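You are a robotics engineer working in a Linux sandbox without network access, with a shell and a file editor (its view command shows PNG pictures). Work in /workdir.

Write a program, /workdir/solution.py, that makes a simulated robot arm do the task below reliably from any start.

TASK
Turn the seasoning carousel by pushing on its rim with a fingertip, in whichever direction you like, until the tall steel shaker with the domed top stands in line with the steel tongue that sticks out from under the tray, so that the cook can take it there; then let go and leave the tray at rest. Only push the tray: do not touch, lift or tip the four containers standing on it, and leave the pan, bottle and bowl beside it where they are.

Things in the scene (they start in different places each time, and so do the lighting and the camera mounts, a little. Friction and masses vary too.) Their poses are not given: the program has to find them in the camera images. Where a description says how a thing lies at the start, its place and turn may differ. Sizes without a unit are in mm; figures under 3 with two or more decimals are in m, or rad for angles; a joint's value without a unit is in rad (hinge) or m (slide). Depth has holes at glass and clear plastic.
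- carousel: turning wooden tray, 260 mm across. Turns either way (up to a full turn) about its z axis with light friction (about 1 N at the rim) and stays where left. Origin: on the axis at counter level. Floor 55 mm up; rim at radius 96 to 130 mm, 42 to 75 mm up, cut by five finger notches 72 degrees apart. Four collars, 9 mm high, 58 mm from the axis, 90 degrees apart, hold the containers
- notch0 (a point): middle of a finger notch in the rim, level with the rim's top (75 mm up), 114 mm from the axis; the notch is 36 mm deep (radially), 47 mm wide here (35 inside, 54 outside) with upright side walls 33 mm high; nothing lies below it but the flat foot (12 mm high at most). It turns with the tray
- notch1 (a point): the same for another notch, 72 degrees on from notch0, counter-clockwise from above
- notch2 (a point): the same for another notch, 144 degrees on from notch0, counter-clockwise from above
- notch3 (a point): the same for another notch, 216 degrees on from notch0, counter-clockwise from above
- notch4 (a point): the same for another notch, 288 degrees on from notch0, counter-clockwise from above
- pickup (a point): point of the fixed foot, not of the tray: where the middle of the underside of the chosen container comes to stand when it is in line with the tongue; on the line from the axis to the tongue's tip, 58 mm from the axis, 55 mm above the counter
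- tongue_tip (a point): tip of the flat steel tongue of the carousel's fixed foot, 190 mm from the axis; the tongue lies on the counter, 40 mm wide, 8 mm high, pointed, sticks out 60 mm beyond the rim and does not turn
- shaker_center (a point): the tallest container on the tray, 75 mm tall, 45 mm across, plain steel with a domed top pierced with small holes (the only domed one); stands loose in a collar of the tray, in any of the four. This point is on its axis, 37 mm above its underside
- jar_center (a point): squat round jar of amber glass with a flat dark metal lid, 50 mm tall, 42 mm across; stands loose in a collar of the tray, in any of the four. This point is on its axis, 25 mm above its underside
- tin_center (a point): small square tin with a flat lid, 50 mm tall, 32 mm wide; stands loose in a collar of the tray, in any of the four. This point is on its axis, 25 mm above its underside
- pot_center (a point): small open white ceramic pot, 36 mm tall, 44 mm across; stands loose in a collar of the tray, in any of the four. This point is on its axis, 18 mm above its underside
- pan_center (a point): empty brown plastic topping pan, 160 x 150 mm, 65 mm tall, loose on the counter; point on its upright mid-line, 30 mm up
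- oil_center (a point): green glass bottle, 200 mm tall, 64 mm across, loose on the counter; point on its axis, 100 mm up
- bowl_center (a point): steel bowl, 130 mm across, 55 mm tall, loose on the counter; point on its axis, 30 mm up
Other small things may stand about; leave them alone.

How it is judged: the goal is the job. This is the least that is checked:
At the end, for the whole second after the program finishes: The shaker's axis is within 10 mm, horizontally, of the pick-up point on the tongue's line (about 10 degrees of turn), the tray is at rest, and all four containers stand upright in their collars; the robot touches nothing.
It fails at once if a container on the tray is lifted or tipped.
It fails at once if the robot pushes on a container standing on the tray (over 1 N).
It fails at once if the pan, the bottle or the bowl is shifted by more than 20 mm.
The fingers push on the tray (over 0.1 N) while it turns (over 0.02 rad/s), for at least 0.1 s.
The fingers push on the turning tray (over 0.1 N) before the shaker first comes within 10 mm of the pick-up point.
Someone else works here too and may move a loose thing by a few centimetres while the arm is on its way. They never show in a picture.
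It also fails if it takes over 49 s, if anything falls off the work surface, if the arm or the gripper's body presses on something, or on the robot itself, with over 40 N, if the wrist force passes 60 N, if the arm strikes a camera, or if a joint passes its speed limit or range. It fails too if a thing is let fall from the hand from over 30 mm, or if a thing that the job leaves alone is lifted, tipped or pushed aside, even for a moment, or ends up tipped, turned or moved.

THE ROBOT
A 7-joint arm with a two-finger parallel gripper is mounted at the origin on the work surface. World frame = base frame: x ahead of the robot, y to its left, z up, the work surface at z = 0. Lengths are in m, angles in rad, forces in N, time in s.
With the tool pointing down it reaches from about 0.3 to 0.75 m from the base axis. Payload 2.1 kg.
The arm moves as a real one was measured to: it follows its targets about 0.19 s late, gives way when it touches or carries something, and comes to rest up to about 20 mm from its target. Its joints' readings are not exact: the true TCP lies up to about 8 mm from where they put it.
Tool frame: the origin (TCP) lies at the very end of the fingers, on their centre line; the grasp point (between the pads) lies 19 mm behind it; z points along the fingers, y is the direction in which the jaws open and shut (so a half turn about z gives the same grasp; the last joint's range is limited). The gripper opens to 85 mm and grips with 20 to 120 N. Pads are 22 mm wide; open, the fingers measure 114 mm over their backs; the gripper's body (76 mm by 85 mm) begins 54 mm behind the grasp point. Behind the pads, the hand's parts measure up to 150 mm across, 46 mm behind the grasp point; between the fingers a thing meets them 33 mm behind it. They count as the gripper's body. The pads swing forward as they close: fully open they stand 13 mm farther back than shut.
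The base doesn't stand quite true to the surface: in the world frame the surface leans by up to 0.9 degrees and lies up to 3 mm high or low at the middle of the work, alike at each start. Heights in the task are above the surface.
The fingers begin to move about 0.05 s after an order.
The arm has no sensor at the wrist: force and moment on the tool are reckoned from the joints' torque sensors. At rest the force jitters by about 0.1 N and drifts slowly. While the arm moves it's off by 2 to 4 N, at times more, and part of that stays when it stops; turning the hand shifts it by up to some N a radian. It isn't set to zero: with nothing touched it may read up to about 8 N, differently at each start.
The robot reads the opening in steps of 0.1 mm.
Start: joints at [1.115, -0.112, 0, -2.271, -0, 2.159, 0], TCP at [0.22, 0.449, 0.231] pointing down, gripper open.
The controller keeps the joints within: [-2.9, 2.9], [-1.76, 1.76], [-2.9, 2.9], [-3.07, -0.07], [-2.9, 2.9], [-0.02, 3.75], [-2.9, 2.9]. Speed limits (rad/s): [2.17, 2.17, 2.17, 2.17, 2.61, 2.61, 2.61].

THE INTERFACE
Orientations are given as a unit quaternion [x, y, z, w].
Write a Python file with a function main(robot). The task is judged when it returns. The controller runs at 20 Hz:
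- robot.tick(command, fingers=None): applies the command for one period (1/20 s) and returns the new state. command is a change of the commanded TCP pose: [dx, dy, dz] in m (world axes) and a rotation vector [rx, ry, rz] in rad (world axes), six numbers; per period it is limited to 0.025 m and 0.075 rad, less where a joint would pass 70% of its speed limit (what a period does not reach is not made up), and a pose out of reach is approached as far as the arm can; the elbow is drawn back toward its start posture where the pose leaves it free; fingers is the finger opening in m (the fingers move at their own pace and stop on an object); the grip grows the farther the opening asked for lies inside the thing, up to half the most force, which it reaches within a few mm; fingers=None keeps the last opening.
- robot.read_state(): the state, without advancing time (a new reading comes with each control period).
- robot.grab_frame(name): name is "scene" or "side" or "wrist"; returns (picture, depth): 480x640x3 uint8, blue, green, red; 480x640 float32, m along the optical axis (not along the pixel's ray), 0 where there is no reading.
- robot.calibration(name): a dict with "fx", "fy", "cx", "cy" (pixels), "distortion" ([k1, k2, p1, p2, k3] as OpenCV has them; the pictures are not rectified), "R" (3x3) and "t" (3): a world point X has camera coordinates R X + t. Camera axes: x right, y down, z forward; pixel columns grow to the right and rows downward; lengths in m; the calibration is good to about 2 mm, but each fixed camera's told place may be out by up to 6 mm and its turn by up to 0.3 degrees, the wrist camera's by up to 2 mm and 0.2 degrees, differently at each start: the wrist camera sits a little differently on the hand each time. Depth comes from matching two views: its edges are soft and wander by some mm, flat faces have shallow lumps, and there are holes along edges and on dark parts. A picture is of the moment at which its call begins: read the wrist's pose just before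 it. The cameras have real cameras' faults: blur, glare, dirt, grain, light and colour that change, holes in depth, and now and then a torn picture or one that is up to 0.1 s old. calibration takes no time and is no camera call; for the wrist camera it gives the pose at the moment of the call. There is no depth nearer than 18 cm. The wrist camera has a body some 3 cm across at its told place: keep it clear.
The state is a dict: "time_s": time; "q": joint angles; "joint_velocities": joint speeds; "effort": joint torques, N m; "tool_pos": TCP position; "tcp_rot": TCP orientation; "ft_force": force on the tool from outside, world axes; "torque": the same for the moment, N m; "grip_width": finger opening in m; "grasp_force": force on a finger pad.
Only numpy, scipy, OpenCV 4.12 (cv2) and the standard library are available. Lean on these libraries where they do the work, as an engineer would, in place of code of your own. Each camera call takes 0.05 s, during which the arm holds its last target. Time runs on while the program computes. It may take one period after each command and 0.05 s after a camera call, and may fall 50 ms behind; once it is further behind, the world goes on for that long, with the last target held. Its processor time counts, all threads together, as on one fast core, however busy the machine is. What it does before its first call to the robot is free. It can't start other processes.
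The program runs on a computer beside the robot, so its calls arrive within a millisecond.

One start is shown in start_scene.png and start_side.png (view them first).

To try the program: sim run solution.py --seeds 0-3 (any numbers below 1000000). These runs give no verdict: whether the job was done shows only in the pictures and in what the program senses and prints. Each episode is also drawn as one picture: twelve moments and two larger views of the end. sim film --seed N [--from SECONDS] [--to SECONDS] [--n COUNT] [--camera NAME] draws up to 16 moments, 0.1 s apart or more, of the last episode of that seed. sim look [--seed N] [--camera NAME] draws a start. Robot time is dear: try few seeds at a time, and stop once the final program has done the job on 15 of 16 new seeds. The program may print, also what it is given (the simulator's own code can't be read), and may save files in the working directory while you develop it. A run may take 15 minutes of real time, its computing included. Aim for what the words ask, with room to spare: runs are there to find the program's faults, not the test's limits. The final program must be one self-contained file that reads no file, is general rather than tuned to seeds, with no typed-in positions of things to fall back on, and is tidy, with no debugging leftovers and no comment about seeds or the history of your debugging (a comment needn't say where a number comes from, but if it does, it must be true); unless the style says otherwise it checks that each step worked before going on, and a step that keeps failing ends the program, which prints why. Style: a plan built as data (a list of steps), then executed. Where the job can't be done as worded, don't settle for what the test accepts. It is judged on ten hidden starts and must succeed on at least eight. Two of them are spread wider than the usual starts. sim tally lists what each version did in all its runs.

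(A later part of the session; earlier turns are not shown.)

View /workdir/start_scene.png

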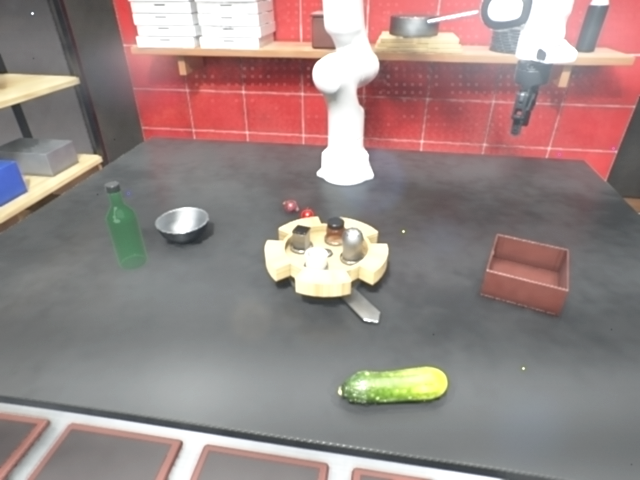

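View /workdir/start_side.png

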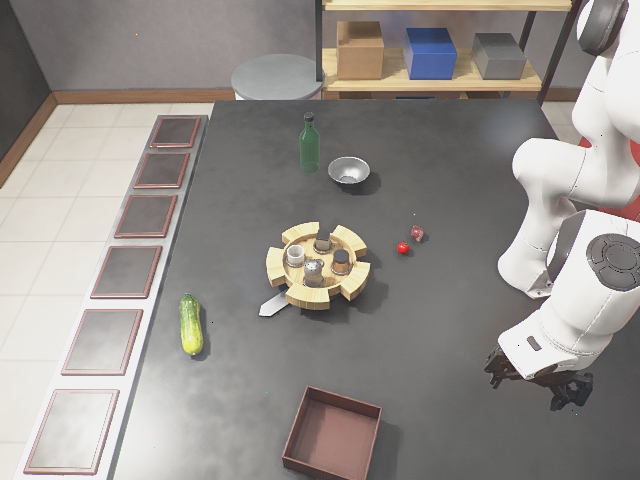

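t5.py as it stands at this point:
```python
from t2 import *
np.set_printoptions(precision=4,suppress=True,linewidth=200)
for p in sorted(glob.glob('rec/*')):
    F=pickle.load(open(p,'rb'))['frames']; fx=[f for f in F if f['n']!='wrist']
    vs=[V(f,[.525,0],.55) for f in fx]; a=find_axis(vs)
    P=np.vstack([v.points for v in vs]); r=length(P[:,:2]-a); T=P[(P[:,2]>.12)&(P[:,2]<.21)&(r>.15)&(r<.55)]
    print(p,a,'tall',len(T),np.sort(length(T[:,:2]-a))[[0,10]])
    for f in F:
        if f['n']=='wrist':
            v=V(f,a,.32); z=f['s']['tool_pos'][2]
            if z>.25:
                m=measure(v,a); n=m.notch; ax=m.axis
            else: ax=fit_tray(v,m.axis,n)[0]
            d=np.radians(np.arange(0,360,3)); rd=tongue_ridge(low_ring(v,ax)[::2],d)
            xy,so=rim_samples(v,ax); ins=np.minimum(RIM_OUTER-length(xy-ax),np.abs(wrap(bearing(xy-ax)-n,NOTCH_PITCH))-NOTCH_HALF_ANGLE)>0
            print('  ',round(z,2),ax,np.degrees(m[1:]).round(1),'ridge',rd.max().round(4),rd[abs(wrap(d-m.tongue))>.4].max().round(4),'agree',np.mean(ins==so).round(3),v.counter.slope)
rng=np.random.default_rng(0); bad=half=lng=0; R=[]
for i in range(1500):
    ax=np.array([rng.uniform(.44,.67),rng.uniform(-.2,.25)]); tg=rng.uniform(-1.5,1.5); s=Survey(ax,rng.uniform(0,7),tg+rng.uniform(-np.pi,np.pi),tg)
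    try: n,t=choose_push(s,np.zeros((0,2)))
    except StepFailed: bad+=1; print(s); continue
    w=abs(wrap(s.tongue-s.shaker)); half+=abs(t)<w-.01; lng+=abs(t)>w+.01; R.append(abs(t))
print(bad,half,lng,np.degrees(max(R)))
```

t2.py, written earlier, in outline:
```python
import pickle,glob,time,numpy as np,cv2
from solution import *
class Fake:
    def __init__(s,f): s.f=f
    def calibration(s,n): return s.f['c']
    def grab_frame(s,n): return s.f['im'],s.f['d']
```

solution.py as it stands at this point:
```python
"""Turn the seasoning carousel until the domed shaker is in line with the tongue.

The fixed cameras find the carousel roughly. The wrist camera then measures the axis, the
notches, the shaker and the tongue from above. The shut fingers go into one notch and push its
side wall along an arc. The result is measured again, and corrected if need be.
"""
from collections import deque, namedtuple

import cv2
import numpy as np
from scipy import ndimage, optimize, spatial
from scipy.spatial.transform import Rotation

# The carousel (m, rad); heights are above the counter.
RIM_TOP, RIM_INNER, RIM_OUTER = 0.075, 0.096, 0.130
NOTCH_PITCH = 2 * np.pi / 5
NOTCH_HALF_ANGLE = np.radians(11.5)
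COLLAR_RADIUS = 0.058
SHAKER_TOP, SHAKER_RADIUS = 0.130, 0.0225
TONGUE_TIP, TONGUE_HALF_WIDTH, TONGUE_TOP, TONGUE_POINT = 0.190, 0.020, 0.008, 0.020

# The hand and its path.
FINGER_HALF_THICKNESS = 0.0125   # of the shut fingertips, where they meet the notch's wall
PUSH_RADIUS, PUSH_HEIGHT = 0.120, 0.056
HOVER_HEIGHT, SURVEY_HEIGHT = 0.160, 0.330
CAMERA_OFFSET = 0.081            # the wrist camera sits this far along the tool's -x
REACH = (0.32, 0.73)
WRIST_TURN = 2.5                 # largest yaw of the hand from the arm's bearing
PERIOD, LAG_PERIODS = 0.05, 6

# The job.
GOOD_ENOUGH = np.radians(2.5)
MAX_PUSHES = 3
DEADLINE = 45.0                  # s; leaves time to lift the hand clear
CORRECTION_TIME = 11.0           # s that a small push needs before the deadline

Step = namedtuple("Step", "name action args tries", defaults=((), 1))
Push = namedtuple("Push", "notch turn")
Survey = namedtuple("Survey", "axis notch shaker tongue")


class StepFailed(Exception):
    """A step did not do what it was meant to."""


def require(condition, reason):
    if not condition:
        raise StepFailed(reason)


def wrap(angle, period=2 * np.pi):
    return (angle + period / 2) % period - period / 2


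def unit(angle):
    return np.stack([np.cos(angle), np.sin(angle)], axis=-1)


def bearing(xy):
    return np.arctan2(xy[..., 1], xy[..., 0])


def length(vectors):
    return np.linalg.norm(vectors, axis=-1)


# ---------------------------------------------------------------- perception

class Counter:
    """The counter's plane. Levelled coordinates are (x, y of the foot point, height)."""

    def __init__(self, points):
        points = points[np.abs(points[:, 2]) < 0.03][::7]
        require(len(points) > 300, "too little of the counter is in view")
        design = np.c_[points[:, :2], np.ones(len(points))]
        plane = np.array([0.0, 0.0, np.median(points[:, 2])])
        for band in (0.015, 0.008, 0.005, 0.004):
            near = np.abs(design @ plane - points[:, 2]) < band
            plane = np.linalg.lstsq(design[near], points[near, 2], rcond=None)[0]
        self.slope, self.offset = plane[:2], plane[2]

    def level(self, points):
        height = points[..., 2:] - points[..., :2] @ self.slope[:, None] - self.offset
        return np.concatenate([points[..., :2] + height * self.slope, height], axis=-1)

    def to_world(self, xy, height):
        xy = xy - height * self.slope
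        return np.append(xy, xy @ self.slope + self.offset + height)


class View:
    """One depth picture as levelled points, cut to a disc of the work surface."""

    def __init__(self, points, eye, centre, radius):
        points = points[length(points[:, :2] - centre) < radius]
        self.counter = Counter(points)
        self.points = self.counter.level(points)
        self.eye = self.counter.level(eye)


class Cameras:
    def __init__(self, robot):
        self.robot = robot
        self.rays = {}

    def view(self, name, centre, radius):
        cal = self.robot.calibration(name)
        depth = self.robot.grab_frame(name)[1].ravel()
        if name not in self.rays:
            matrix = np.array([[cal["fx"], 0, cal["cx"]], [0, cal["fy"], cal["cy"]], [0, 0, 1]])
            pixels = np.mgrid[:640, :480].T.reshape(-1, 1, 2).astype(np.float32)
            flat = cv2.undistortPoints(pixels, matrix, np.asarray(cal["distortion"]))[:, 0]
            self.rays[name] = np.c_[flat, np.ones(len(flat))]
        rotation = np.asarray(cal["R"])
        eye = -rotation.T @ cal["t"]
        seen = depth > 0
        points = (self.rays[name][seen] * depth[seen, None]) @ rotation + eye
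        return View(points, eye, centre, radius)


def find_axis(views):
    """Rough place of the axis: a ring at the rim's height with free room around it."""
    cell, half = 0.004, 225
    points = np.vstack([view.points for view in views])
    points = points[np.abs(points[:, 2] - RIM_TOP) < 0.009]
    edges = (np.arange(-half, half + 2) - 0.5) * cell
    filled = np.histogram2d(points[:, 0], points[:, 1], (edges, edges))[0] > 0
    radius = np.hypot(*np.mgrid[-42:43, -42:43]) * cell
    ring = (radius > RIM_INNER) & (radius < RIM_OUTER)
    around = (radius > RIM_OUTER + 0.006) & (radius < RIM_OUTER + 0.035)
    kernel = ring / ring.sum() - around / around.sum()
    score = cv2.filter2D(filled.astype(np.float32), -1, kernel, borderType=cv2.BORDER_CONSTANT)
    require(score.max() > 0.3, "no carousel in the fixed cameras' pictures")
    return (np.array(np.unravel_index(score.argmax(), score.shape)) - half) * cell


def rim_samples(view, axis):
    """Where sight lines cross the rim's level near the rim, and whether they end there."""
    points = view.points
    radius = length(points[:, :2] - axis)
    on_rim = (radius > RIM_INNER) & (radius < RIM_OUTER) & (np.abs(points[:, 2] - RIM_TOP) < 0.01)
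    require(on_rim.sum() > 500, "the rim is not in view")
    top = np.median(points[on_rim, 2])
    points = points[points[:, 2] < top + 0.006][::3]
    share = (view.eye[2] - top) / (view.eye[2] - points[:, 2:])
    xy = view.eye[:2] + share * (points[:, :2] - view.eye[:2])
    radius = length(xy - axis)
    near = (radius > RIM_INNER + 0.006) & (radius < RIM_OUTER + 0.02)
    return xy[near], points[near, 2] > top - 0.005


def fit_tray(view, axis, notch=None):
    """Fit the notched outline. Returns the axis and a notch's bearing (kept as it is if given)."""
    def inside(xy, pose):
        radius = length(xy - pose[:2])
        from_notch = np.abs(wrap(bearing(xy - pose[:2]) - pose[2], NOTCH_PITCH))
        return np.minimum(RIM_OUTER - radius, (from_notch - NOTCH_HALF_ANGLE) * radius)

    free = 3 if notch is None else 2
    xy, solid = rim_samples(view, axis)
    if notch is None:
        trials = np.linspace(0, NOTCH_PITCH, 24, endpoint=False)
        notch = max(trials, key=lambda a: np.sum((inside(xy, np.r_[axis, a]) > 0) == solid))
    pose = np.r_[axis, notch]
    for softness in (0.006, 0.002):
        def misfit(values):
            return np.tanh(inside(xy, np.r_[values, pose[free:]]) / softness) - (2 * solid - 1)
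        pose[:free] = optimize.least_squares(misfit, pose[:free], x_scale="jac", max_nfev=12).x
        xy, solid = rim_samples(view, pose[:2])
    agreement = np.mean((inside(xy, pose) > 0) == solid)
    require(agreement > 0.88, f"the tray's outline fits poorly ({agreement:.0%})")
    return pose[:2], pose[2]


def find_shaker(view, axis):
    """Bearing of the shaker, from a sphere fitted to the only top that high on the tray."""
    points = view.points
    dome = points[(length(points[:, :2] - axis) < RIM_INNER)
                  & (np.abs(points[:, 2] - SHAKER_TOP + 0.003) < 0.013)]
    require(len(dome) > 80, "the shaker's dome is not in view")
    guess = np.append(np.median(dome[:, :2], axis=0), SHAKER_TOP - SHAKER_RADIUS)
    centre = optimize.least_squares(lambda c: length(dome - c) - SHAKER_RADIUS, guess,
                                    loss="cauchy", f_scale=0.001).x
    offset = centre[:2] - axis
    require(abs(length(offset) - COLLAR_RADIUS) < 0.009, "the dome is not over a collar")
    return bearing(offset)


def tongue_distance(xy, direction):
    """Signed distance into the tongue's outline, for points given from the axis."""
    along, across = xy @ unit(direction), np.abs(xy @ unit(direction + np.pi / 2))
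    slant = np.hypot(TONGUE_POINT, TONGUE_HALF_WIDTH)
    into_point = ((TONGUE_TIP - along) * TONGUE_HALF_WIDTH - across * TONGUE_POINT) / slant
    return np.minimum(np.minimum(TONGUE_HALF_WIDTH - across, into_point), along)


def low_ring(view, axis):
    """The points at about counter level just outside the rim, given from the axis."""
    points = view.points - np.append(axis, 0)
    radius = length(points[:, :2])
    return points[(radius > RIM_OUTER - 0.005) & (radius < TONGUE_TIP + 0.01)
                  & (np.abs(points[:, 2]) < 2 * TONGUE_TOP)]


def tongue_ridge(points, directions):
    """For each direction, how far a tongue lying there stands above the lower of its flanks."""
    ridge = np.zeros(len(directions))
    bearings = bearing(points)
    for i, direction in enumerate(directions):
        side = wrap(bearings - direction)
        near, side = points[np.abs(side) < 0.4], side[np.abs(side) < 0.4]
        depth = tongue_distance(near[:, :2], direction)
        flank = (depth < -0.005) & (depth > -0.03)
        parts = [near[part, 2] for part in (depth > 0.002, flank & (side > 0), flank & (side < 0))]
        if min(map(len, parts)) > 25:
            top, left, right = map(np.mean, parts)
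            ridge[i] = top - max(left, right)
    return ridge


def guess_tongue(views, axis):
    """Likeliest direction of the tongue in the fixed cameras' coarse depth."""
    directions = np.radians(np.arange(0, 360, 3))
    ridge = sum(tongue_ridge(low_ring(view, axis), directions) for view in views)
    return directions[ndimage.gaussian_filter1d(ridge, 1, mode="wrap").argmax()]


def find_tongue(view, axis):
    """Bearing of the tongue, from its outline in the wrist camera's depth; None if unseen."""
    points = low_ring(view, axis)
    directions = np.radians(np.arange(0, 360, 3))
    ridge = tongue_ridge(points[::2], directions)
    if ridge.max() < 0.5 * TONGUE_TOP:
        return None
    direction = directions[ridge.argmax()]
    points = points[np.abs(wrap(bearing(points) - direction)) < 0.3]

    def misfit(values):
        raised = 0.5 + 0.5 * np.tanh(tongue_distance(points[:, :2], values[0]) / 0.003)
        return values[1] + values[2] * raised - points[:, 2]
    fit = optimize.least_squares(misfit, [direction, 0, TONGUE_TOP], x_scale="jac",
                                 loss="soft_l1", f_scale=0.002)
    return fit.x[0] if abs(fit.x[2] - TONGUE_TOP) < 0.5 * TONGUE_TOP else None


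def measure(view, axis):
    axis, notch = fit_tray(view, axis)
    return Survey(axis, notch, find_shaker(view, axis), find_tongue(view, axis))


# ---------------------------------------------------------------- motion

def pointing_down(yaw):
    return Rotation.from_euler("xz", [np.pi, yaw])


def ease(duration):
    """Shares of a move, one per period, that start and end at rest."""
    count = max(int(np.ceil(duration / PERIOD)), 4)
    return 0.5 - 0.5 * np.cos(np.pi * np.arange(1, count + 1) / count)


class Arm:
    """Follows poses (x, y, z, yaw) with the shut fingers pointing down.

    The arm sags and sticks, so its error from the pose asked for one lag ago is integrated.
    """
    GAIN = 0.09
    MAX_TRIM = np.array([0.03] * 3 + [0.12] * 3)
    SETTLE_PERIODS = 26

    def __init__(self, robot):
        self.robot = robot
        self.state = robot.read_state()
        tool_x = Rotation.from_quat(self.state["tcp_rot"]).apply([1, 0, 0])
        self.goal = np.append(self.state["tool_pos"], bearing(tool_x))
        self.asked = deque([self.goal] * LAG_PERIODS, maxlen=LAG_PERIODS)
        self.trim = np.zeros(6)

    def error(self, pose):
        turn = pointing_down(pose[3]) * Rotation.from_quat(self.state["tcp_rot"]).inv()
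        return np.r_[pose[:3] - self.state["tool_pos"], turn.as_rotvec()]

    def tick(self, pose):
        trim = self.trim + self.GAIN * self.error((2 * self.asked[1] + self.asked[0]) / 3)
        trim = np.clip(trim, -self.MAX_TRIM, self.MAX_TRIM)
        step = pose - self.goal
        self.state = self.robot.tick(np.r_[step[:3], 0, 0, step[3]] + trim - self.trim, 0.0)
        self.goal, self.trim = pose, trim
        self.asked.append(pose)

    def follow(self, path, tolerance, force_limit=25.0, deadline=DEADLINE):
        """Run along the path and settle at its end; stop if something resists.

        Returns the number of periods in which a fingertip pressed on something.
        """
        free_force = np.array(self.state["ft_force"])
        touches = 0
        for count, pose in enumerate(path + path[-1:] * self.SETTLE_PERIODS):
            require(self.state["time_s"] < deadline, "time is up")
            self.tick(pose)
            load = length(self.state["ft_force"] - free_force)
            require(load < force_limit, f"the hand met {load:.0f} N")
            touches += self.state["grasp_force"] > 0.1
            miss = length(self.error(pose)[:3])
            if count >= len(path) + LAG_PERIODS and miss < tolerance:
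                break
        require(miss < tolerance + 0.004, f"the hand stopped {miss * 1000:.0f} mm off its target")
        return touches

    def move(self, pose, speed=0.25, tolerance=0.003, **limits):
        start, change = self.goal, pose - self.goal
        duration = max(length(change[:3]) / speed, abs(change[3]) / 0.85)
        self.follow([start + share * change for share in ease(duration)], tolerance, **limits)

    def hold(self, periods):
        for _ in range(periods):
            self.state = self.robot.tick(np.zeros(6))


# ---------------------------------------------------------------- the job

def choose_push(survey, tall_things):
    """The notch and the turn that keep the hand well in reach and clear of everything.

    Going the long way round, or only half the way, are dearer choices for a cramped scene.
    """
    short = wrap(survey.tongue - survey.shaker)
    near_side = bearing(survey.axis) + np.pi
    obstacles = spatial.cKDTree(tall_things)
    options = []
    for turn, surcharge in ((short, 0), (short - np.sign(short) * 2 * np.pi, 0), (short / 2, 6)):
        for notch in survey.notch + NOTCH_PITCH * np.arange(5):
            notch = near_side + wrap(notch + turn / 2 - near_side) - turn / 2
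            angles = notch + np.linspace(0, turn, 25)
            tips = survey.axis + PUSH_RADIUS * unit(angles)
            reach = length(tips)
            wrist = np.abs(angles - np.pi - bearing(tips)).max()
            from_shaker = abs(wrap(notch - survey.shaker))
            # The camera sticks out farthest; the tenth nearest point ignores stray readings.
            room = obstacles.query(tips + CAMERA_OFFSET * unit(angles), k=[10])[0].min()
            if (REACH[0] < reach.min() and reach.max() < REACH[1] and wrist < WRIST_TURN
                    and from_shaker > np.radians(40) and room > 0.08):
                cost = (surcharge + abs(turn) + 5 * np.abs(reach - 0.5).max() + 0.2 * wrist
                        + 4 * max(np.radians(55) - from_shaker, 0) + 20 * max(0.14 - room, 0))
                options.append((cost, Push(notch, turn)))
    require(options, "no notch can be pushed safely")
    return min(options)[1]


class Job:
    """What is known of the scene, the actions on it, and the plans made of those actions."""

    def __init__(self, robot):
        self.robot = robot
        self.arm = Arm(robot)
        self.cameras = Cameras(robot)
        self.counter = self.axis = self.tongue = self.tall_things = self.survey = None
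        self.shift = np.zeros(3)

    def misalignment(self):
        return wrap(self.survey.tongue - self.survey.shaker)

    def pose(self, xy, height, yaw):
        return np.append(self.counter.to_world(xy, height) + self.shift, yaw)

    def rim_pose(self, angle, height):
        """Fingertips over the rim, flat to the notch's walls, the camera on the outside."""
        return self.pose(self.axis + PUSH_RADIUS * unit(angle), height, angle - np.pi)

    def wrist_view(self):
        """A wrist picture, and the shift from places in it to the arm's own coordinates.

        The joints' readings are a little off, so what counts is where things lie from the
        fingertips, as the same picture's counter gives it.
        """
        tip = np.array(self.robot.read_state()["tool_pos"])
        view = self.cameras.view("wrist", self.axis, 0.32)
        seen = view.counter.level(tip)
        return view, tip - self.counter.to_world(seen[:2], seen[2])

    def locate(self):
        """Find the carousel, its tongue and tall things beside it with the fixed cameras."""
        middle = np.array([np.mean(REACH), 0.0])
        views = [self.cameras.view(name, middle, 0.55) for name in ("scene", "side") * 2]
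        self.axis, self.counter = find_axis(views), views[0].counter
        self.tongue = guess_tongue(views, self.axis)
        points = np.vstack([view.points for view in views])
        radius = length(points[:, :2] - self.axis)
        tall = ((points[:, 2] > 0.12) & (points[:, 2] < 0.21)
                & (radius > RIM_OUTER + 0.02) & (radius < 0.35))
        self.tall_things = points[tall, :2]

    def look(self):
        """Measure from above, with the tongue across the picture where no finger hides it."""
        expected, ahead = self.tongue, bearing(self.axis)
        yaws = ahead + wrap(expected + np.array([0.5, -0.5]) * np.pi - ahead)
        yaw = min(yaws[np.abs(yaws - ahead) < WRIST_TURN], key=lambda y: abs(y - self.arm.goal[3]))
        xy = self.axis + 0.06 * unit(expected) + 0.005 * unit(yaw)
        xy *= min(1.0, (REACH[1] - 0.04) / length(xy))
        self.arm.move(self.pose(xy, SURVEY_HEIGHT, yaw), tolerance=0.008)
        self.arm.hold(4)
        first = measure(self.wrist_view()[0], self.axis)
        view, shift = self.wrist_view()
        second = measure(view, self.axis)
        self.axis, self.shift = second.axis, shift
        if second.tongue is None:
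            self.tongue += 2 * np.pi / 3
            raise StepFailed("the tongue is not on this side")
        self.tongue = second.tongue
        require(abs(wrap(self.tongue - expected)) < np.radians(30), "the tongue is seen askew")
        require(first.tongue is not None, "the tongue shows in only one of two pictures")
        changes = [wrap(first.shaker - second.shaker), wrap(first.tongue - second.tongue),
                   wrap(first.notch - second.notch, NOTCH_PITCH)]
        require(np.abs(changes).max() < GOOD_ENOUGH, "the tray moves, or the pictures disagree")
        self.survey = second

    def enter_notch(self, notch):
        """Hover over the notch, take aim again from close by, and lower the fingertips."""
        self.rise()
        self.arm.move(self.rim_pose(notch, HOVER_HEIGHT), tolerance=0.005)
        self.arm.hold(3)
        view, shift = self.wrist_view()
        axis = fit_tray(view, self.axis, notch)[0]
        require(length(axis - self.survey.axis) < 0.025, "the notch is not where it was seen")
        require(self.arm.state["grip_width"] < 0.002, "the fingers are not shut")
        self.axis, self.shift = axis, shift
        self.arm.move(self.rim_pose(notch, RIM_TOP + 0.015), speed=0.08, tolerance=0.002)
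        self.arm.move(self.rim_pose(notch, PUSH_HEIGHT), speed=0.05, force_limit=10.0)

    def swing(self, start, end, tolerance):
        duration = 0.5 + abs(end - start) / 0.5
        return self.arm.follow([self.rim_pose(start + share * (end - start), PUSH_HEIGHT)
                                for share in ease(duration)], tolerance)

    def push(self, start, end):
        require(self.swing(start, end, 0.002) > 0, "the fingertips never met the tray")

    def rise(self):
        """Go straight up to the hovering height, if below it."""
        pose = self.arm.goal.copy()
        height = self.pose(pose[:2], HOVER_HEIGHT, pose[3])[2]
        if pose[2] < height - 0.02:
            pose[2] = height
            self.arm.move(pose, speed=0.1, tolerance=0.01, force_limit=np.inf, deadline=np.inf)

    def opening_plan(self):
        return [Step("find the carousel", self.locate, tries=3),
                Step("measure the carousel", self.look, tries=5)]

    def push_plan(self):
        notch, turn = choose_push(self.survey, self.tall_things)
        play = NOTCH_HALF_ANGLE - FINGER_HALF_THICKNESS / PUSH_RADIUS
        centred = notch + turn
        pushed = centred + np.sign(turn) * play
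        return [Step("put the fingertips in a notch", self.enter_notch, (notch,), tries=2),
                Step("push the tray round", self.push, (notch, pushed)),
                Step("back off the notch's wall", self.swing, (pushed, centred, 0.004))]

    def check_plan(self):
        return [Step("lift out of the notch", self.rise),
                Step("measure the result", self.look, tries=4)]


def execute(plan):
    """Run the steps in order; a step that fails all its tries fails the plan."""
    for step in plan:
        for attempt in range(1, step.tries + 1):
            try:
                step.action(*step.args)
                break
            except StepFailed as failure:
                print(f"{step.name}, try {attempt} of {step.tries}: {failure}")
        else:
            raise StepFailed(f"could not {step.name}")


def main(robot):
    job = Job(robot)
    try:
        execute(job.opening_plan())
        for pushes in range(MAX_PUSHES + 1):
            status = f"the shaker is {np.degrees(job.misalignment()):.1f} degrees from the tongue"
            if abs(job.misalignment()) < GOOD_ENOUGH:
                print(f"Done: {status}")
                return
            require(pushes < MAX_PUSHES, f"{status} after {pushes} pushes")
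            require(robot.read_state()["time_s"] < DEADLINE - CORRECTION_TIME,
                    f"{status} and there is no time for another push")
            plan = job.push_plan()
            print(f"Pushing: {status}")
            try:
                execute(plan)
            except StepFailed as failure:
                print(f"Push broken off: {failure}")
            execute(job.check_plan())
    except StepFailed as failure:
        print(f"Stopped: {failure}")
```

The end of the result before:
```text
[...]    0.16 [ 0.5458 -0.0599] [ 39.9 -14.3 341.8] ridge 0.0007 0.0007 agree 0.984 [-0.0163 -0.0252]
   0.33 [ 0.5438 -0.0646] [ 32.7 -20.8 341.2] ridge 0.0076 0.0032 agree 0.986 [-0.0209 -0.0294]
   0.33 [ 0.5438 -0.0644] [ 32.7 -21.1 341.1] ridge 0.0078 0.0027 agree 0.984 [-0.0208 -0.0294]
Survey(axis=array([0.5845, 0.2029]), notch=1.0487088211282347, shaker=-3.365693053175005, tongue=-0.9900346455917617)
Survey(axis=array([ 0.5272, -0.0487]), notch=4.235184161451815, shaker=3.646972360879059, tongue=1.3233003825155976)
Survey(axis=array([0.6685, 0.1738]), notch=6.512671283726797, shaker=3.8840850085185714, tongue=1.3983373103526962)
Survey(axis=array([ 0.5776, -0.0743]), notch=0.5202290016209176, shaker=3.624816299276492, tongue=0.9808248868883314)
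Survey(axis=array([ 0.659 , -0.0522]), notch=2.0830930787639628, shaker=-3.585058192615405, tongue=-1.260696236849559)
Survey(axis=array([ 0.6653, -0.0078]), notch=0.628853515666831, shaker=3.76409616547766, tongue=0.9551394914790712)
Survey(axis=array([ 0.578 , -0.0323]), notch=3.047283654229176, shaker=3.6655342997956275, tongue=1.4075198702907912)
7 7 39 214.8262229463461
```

```bash
cd /workdir; python3 - <<'E'
s=open('solution.py').read()
def rep(a,b):
    global s
    assert s.count(a)==1,a
    s=s.replace(a,b)
rep('''        self.eye = self.counter.level(eye)
''','''        self.eye = self.counter.level(eye)

    def crossing(self, points, height):
        """Where the sight lines to these points pass through the given height."""
        share = (self.eye[2] - height) / (self.eye[2] - points[:, 2:])
        return self.eye[:2] + share * (points[:, :2] - self.eye[:2])
''')
rep('''    share = (view.eye[2] - top) / (view.eye[2] - points[:, 2:])
    xy = view.eye[:2] + share * (points[:, :2] - view.eye[:2])
''','''    xy = view.crossing(points, top)
''')
i=s.index('def low_ring'); j=s.index('def tongue_ridge')
s=s[:i]+'''def low_ring(view, axis):
    """The points at about counter level just outside the rim, given from the axis.

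    Sight lines that graze the rim are left out: its soft depth edge would look like a ridge.
    """
    radius = length(view.points[:, :2] - axis)
    points = view.points[(radius > RIM_OUTER - 0.005) & (radius < TONGUE_TIP + 0.01)
                         & (np.abs(view.points[:, 2]) < 2 * TONGUE_TOP)]
    clear = length(view.crossing(points, RIM_TOP) - axis) > RIM_OUTER + 0.007
    return points[clear] - np.append(axis, 0)


'''+s[j:]
rep('from_shaker > np.radians(40)','from_shaker > np.radians(30)')
open('solution.py','w').write(s)
E
OMP_NUM_THREADS=1 python3 t5.py | cut -c1-100; python3 - <<'E'
from t2 import *
for p in sorted(glob.glob('fx/*')):
    o=pickle.load(open(p,'rb'))
    vs=[V(f,[.525,0],.55) for f in o[:4]]; a=find_axis(vs); g=guess_tongue(vs,a)
    d=np.radians(np.arange(0,360,3)); r=sum(tongue_ridge(low_ring(v,a),d) for v in vs)
    print(p,a,np.degrees(wrap(g)).round(),r.max().round(4),r[abs(wrap(d-g))>.4].max().round(4))
E
```

```text
rec/14293_4873.pk [ 0.552 -0.012] tall 4315 [0.428  0.4321]
   0.33 [ 0.5451 -0.0316] [ 61.5 -81.9  56. ] ridge 0.0078 0.0004 agree 0.989 [-0.017 -0.03 ]
   0.33 [ 0.5448 -0.032 ] [ 61.6 -81.3  55.9] ridge 0.0077 0.0006 agree 0.988 [-0.0168 -0.0301]
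   0.16 [ 0.5456 -0.0259] [ 61.6 -81.3  55.9] ridge 0.0073 0.0002 agree 0.982 [-0.0157 -0.0237]
   0.33 [ 0.5451 -0.0316] [54.7 54.7 55.8] ridge 0.0074 0.0005 agree 0.986 [-0.0165 -0.0299]
   0.33 [ 0.5449 -0.0318] [54.8 54.8 55.9] ridge 0.0073 0.0006 agree 0.987 [-0.0165 -0.0298]
rec/14310_4875.pk [ 0.532 -0.032] tall 4241 [0.3969 0.3989]
   0.33 [ 0.524 -0.048] [  10.7 -116.4  307.4] ridge 0.0077 0.0012 agree 0.991 [-0.0229 -0.0263]
   0.33 [ 0.5238 -0.0479] [  10.6 -116.   307.2] ridge 0.0075 0.0012 agree 0.99 [-0.0228 -0.0263]
   0.16 [ 0.5254 -0.0459] [  10.6 -116.   307.2] ridge 0.0002 0.0002 agree 0.985 [-0.0173 -0.0194]
   0.33 [ 0.5244 -0.0479] [  5.7 -48.  306.9] ridge 0.0077 0.0005 agree 0.989 [-0.022  -0.0267]
   0.33 [ 0.5244 -0.0481] [  5.8 -47.9 306.9] ridge 0.0077 0.0006 agree 0.987 [-0.0222 -0.0267]
   0.16 [ 0.5261 -0.0436] [  5.8 -47.9 306.9] ridge 0.0078 0.0003 agree 0.984 [-0.0233 -0.0182]
   0.33 [ 0.5242 -0.0481] [ -2.1 -55.3 307. ] ridge 0.0079 0.0006 agree 0.989 [-0.0223 -0.0265]
   0.33 [ 0.5243 -0.0481] [ -2.  -55.3 307. ] ridge 0.0076 0.0007 agree 0.988 [-0.0222 -0.0267]
rec/14387_7119.pk [0.508 0.168] tall 3918 [0.3307 0.3387]
   0.33 [0.5095 0.1527] [  15.7 -128.7   83.2] ridge 0.0079 0.0075 agree 0.988 [-0.0121 -0.0308]
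   0.33 [0.5097 0.1525] [  15.7 -128.8   21.9] ridge 0.0073 0.0061 agree 0.987 [-0.012  -0.0305]
   0.15 [0.5075 0.1595] [  15.7 -128.8   21.9] ridge 0.0076 0.0003 agree 0.987 [-0.0076 -0.0178]
   0.32 [0.51   0.1524] [23.4 23.4 21.9] ridge 0.0072 0.0015 agree 0.986 [-0.0121 -0.0306]
   0.32 [0.5101 0.1526] [23.4 23.7 22. ] ridge 0.0072 0.0018 agree 0.987 [-0.0119 -0.0307]
rec/14389_7120.pk [0.528 0.02 ] tall 4092 [0.42   0.4222]
   0.32 [0.5276 0.0082] [  12.  -132.2   18.7] ridge 0.0075 0.0011 agree 0.989 [-0.0159 -0.0284]
   0.32 [0.5277 0.0083] [  12.  -132.2   18.6] ridge 0.0076 0.0008 agree 0.989 [-0.0159 -0.0287]
   0.16 [0.5257 0.0115] [  12.  -132.2   18.6] ridge 0.0077 0.0001 agree 0.986 [-0.0146 -0.0267]
   0.33 [0.5278 0.0079] [19.4 19.3 19.2] ridge 0.0068 0.0005 agree 0.985 [-0.016  -0.0288]
   0.33 [0.5279 0.0082] [19.2 19.1 18.9] ridge 0.0073 0.0005 agree 0.986 [-0.016  -0.0286]
rec/14398_7122.pk [ 0.572 -0.068] tall 3241 [0.3063 0.308 ]
   0.33 [ 0.5677 -0.0797] [  11.2 -116.3  303. ] ridge 0.0075 0.0006 agree 0.986 [-0.0211 -0.0276]
   0.33 [ 0.5678 -0.0797] [  11.2 -115.9  303. ] ridge 0.0078 0.0005 agree 0.988 [-0.0213 -0.0277]
   0.16 [ 0.5672 -0.0758] [  11.2 -115.9  303. ] ridge 0.0002 0.0002 agree 0.981 [-0.0179 -0.0227]
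   0.33 [ 0.5679 -0.0803] [ -0.1 -54.  303.4] ridge 0.0075 0.0006 agree 0.987 [-0.0208 -0.028 ]
   0.33 [ 0.568  -0.0801] [ -0.1 -54.1 303. ] ridge 0.0076 0.0004 agree 0.988 [-0.0209 -0.028 ]
   0.16 [ 0.5687 -0.0754] [ -0.1 -54.1 303. ] ridge 0.0074 0.0001 agree 0.984 [-0.0213 -0.0205]
   0.33 [ 0.5679 -0.0801] [ 67.5 -58.6 303.2] ridge 0.0076 0.0005 agree 0.987 [-0.021  -0.0281]
   0.33 [ 0.568  -0.0799] [ 67.5 -59.  303.1] ridge 0.0076 0.0006 agree 0.988 [-0.0211 -0.028 ]
rec/14404_7124.pk [ 0.552 -0.048] tall 4070 [0.3699 0.3747]
   0.33 [ 0.5472 -0.0635] [ 55.5 -72.5 341.5] ridge 0.007 0.0006 agree 0.984 [-0.0196 -0.0283]
   0.33 [ 0.5467 -0.0638] [ 55.5 -72.  341.5] ridge 0.0073 0.0007 agree 0.986 [-0.0196 -0.0282]
   0.16 [ 0.5461 -0.0602] [ 55.5 -72.  341.5] ridge 0.0001 0.0001 agree 0.984 [-0.0165 -0.0245]
   0.33 [ 0.5476 -0.0638] [ 39.9 -14.3 341.5] ridge 0.0075 0.0009 agree 0.987 [-0.0195 -0.0284]
   0.33 [ 0.5473 -0.0638] [ 39.9 -14.3 341.8] ridge 0.0074 0.0011 agree 0.984 [-0.0195 -0.0285]
   0.16 [ 0.5458 -0.0599] [ 39.9 -14.3 341.8] ridge 0.0002 0.0002 agree 0.984 [-0.0163 -0.0252]
   0.33 [ 0.5438 -0.0646] [ 32.7 -20.8 341.2] ridge 0.0076 0.0006 agree 0.986 [-0.0209 -0.0294]
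   0.33 [ 0.5438 -0.0644] [ 32.7 -21.1 341.1] ridge 0.0078 0.0004 agree 0.984 [-0.0208 -0.0294]
Survey(axis=array([0.6685, 0.1738]), notch=6.512671283726797, shaker=3.8840850085185714, tongue=1.39
1 6 37 204.00840315615653
fx/00_2333.pk [0.528 0.02 ] 21.0 0.0289 0.0049
fx/01_2336.pk [ 0.572 -0.068] -57.0 0.0152 0.0052
fx/02_2335.pk [ 0.532 -0.032] -54.0 0.0125 0.0022
fx/03_2331.pk [ 0.552 -0.012] 57.0 0.0227 0.005
fx/04_3597.pk [0.512 0.168] 24.0 0.0274 0.006
fx/05_3600.pk [ 0.552 -0.048] -18.0 0.0254 0.0039
fx/06_3603.pk [0.6  0.14] -51.0 0.0117 0.0103
fx/07_3606.pk [0.544 0.048] -3.0 0.0267 0.0048
```

```bash
cd /workdir; python3 - <<'E'
s=open('solution.py').read()
i=s.index('def low_ring'); j=s.index('def tongue_ridge')
s=s[:i]+'''def low_ring(view, axis):
    """The low points just outside the rim, given from the axis.

    Sight lines that graze the rim are left out: its soft depth edge would look like a ridge.
    So would the foot of a taller thing, so heights well above the tongue's count as nothing.
    """
    radius = length(view.points[:, :2] - axis)
    points = view.points[(radius > RIM_OUTER - 0.005) & (radius < TONGUE_TIP + 0.01)
                         & (np.abs(view.points[:, 2]) < 0.04)]
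    points = points[length(view.crossing(points, RIM_TOP) - axis) > RIM_OUTER + 0.007]
    heights = np.interp(points[:, 2], [-0.008, 0.011, 0.015], [-0.008, 0.011, 0])
    return np.c_[points[:, :2] - axis, heights]


'''+s[j:]
open('solution.py','w').write(s)
E
OMP_NUM_THREADS=1 python3 t5.py | cut -c1-80 | grep -v ' 0.1[56] '; python3 - <<'E'
from t2 import *
for p in sorted(glob.glob('fx/*')):
    o=pickle.load(open(p,'rb'))
    vs=[V(f,[.525,0],.55) for f in o[:4]]; a=find_axis(vs); g=guess_tongue(vs,a)
    d=np.radians(np.arange(0,360,3)); r=sum(tongue_ridge(low_ring(v,a),d) for v in vs)
    print(p,a,np.degrees(wrap(g)).round(),r.max().round(4),r[abs(wrap(d-g))>.4].max().round(4))
E
```

```text
rec/14293_4873.pk [ 0.552 -0.012] tall 4315 [0.428  0.4321]
   0.33 [ 0.5451 -0.0316] [ 61.5 -81.9  56. ] ridge 0.0078 0.0004 agree 0.989 [-
   0.33 [ 0.5448 -0.032 ] [ 61.6 -81.3  55.9] ridge 0.0077 0.0006 agree 0.988 [-
   0.33 [ 0.5451 -0.0316] [54.7 54.7 55.8] ridge 0.0074 0.0005 agree 0.986 [-0.0
   0.33 [ 0.5449 -0.0318] [54.8 54.8 55.9] ridge 0.0073 0.0006 agree 0.987 [-0.0
rec/14310_4875.pk [ 0.532 -0.032] tall 4241 [0.3969 0.3989]
   0.33 [ 0.524 -0.048] [  10.7 -116.4  307.4] ridge 0.0077 0.0012 agree 0.991 [
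   0.33 [ 0.5238 -0.0479] [  10.6 -116.   307.2] ridge 0.0075 0.0012 agree 0.99 
   0.33 [ 0.5244 -0.0479] [  5.7 -48.  306.9] ridge 0.0077 0.0005 agree 0.989 [-
   0.33 [ 0.5244 -0.0481] [  5.8 -47.9 306.9] ridge 0.0077 0.0006 agree 0.987 [-
   0.33 [ 0.5242 -0.0481] [ -2.1 -55.3 307. ] ridge 0.0079 0.0006 agree 0.989 [-
   0.33 [ 0.5243 -0.0481] [ -2.  -55.3 307. ] ridge 0.0076 0.0007 agree 0.988 [-
rec/14387_7119.pk [0.508 0.168] tall 3918 [0.3307 0.3387]
   0.33 [0.5095 0.1527] [  15.7 -128.7   21.9] ridge 0.0075 0.0014 agree 0.988 [
   0.33 [0.5097 0.1525] [  15.7 -128.8   21.9] ridge 0.0073 0.0018 agree 0.987 [
   0.32 [0.51   0.1524] [23.4 23.4 21.9] ridge 0.0072 0.0021 agree 0.986 [-0.012
   0.32 [0.5101 0.1526] [23.4 23.7 22. ] ridge 0.0072 0.0035 agree 0.987 [-0.011
rec/14389_7120.pk [0.528 0.02 ] tall 4092 [0.42   0.4222]
   0.32 [0.5276 0.0082] [  12.  -132.2   18.7] ridge 0.0075 0.0011 agree 0.989 [
   0.32 [0.5277 0.0083] [  12.  -132.2   18.6] ridge 0.0076 0.0008 agree 0.989 [
   0.33 [0.5278 0.0079] [19.4 19.3 19.2] ridge 0.0068 0.0005 agree 0.985 [-0.016
   0.33 [0.5279 0.0082] [19.2 19.1 18.9] ridge 0.0073 0.0005 agree 0.986 [-0.016
rec/14398_7122.pk [ 0.572 -0.068] tall 3241 [0.3063 0.308 ]
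   0.33 [ 0.5677 -0.0797] [  11.2 -116.3  303. ] ridge 0.0075 0.0006 agree 0.986
   0.33 [ 0.5678 -0.0797] [  11.2 -115.9  303. ] ridge 0.0078 0.0005 agree 0.988
   0.33 [ 0.5679 -0.0803] [ -0.1 -54.  303.4] ridge 0.0075 0.0006 agree 0.987 [-
   0.33 [ 0.568  -0.0801] [ -0.1 -54.1 303. ] ridge 0.0076 0.0004 agree 0.988 [-
   0.33 [ 0.5679 -0.0801] [ 67.5 -58.6 303.2] ridge 0.0076 0.0005 agree 0.987 [-
   0.33 [ 0.568  -0.0799] [ 67.5 -59.  303.1] ridge 0.0076 0.0006 agree 0.988 [-
rec/14404_7124.pk [ 0.552 -0.048] tall 4070 [0.3699 0.3747]
   0.33 [ 0.5472 -0.0635] [ 55.5 -72.5 341.5] ridge 0.007 0.0006 agree 0.984 [-0
   0.33 [ 0.5467 -0.0638] [ 55.5 -72.  341.5] ridge 0.0073 0.0007 agree 0.986 [-
   0.33 [ 0.5476 -0.0638] [ 39.9 -14.3 341.5] ridge 0.0075 0.0009 agree 0.987 [-
   0.33 [ 0.5473 -0.0638] [ 39.9 -14.3 341.8] ridge 0.0074 0.0011 agree 0.984 [-
   0.33 [ 0.5438 -0.0646] [ 32.7 -20.8 341.2] ridge 0.0076 0.0006 agree 0.986 [-
   0.33 [ 0.5438 -0.0644] [ 32.7 -21.1 341.1] ridge 0.0078 0.0004 agree 0.984 [-
Survey(axis=array([0.6685, 0.1738]), notch=6.512671283726797, shaker=3.884085008
1 6 37 204.00840315615653
fx/00_2333.pk [0.528 0.02 ] 21.0 0.0239 0.0042
fx/01_2336.pk [ 0.572 -0.068] -57.0 0.015 0.0051
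fx/02_2335.pk [ 0.532 -0.032] -54.0 0.0124 0.0019
fx/03_2331.pk [ 0.552 -0.012] 57.0 0.0217 0.0048
fx/04_3597.pk [0.512 0.168] 24.0 0.0262 0.0038
fx/05_3600.pk [ 0.552 -0.048] -18.0 0.0252 0.0036
fx/06_3603.pk [0.6  0.14] -51.0 0.0117 0.0067
fx/07_3606.pk [0.544 0.048] -3.0 0.0248 0.0047
```

```bash
cd /workdir; python3 - <<'E'
s=open('solution.py').read()
s=s.replace('def tongue_ridge(points, directions):','def tongue_ridge(points, directions, least_points):').replace('min(map(len, parts)) > 25','min(map(len, parts)) > least_points')
s=s.replace('tongue_ridge(low_ring(view, axis), directions)','tongue_ridge(low_ring(view, axis), directions, 25)').replace('tongue_ridge(points[::2], directions)','tongue_ridge(points[::2], directions, 70)')
open('solution.py','w').write(s)
E
sed -i 's/            try: f(self,\*a)/            try: return f(self,*a)/' wrap.txt
mkdir -p old; mv rec/* old/; cat solution.py wrap.txt > dev.py; sim run dev.py --seeds 7-10
```

```text
seed 7: ran (20.5 s, 0.75 s of it while the program computed)
  peaks (forces smoothed over 0.04 s; joint_speed as a share of its limit): {'wrist_N': 2.06, 'joint_speed': 0.57}
  printed:
      [0.4] locate [0.596 0.14 ] 
      [3.6] look [0.6003 0.1253] [  40.  -177.2  -53.3]
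    Pushing: the shaker is 123.8 degrees from the tongue
      [8.7] enter_notch [0.5973 0.1291] 
      [14.1] swing [0.5973 0.1291] (array([112. , 241.4]), array([-0.5, -1.6,  0.7, -1. ,  0.8,  3.3]))
      [15.6] swing [0.5973 0.1291] (array([241.4, 235.8]), array([-1.8,  1.6,  2.7,  5.1, -9.2, -5.8]))
      [19.2] look [0.6006 0.1251] [ 19.  -52.4 -52.9]
    Done: the shaker is -0.5 degrees from the tongue
    rec/14851_11529.pk
seed 8: ran (33.67 s, 0.92 s of it while the program computed)
  peaks (forces smoothed over 0.04 s; joint_speed as a share of its limit): {'wrist_N': 2.48, 'joint_speed': 0.62}
  printed:
      [0.4] locate [0.544 0.048] 
      [3.5] look [0.5424 0.0391] [  9.1 136.7  -4.3]
    Pushing: the shaker is -141.0 degrees from the tongue
      [9.5] enter_notch [0.5425 0.0407] 
      [15.5] swing [0.5425 0.0407] (array([225.1,  78.5]), array([ 0.6, -0.5,  1.8,  0.4, -1.4, -3.2]))
      [16.8] swing [0.5425 0.0407] (array([78.5, 84.1]), array([-2.7, -1.1,  1.8,  1.3, -8.5,  6.6]))
      [20.0] look [0.5382 0.037 ] [ 8.6 -9.  -5.1]
    Pushing: the shaker is 3.9 degrees from the tongue
      [26.0] enter_notch [0.5422 0.041 ] 
      [27.2] swing [0.5422 0.041 ] (array([224.6, 234.1]), array([-1.4, -0.3,  0.1, -1.7, 11.9,  9.5]))
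      [28.8] swing [0.5422 0.041 ] (array([234.1, 228.5]), array([-2.2, -0.3,  2.7, -5.6, -3. ,  1.1]))
      [32.4] look [0.543  0.0389] [14.3 -3.8 -4.5]
    Done: the shaker is -0.6 degrees from the tongue
    rec/14863_11535.pk
seed 9: ran (20.6 s, 0.7 s of it while the program computed)
  peaks (forces smoothed over 0.04 s; joint_speed as a share of its limit): {'wrist_N': 2.03, 'joint_speed': 0.54}
  printed:
      [0.3] locate [ 0.512 -0.068] 
      [3.7] look [ 0.5047 -0.0848] [  63.6 -170.1   38.7]
    Pushing: the shaker is -151.2 degrees from the tongue
      [8.0] enter_notch [ 0.5066 -0.0803] 
      [14.4] swing [ 0.5066 -0.0803] (array([279.6, 122.9]), array([-0.6,  1.1,  0.5,  1.5,  0.4, -5.2]))
      [15.7] swing [ 0.5066 -0.0803] (array([122.9, 128.4]), array([ -1.7,   0.2,   3.2,   4.8, -10.4,   2.2]))
      [19.3] look [ 0.5037 -0.0849] [54.2 36.3 38.4]
    Done: the shaker is 2.1 degrees from the tongue
    rec/14853_11530.pk
seed 10: ran (31.58 s, 0.93 s of it while the program computed)
  peaks (forces smoothed over 0.04 s; joint_speed as a share of its limit): {'wrist_N': 2.35, 'joint_speed': 0.63}
  printed:
      [0.4] locate [ 0.548 -0.02 ] 
      [3.8] look [ 0.548  -0.0362] [ 63.3  29.4 -30.8]
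    Pushing: the shaker is -60.2 degrees from the tongue
      [8.5] enter_notch [ 0.5478 -0.0334] 
      [11.7] swing [ 0.5478 -0.0334] (array([207.3, 141.5]), array([ -1.3,   1.2,  -0.5,   5.5,   6.1, -12.4]))
      [13.3] swing [ 0.5478 -0.0334] (array([141.5, 147. ]), array([-1.3, -0.5,  3.6,  1.5, -9.7,  1. ]))
      [17.4] look [ 0.5405 -0.0362] [  1.4 -34.  -30.8]
    Pushing: the shaker is 3.2 degrees from the tongue
      [23.9] enter_notch [ 0.548  -0.0331] 
      [25.1] swing [ 0.548  -0.0331] (array([217.4, 226.2]), array([-1.2, -0.2,  0.1, -0.6, 10. ,  8.8]))
      [26.7] swing [ 0.548  -0.0331] (array([226.2, 220.6]), array([-2.3,  0.3,  2.7, -5.2,  0.1,  1.7]))
      [30.3] look [ 0.5482 -0.0362] [  6.9 -28.8 -30.5]
    Done: the shaker is -1.7 degrees from the tongue
    rec/14864_11532.pk
seed 7 drawn, picture: /workdir/pics/film_19_7.png
seed 8 drawn, picture: /workdir/pics/film_19_8.png
seed 9 drawn, picture: /workdir/pics/film_19_9.png
seed 10 drawn, picture: /workdir/pics/film_19_10.png
4 run
```

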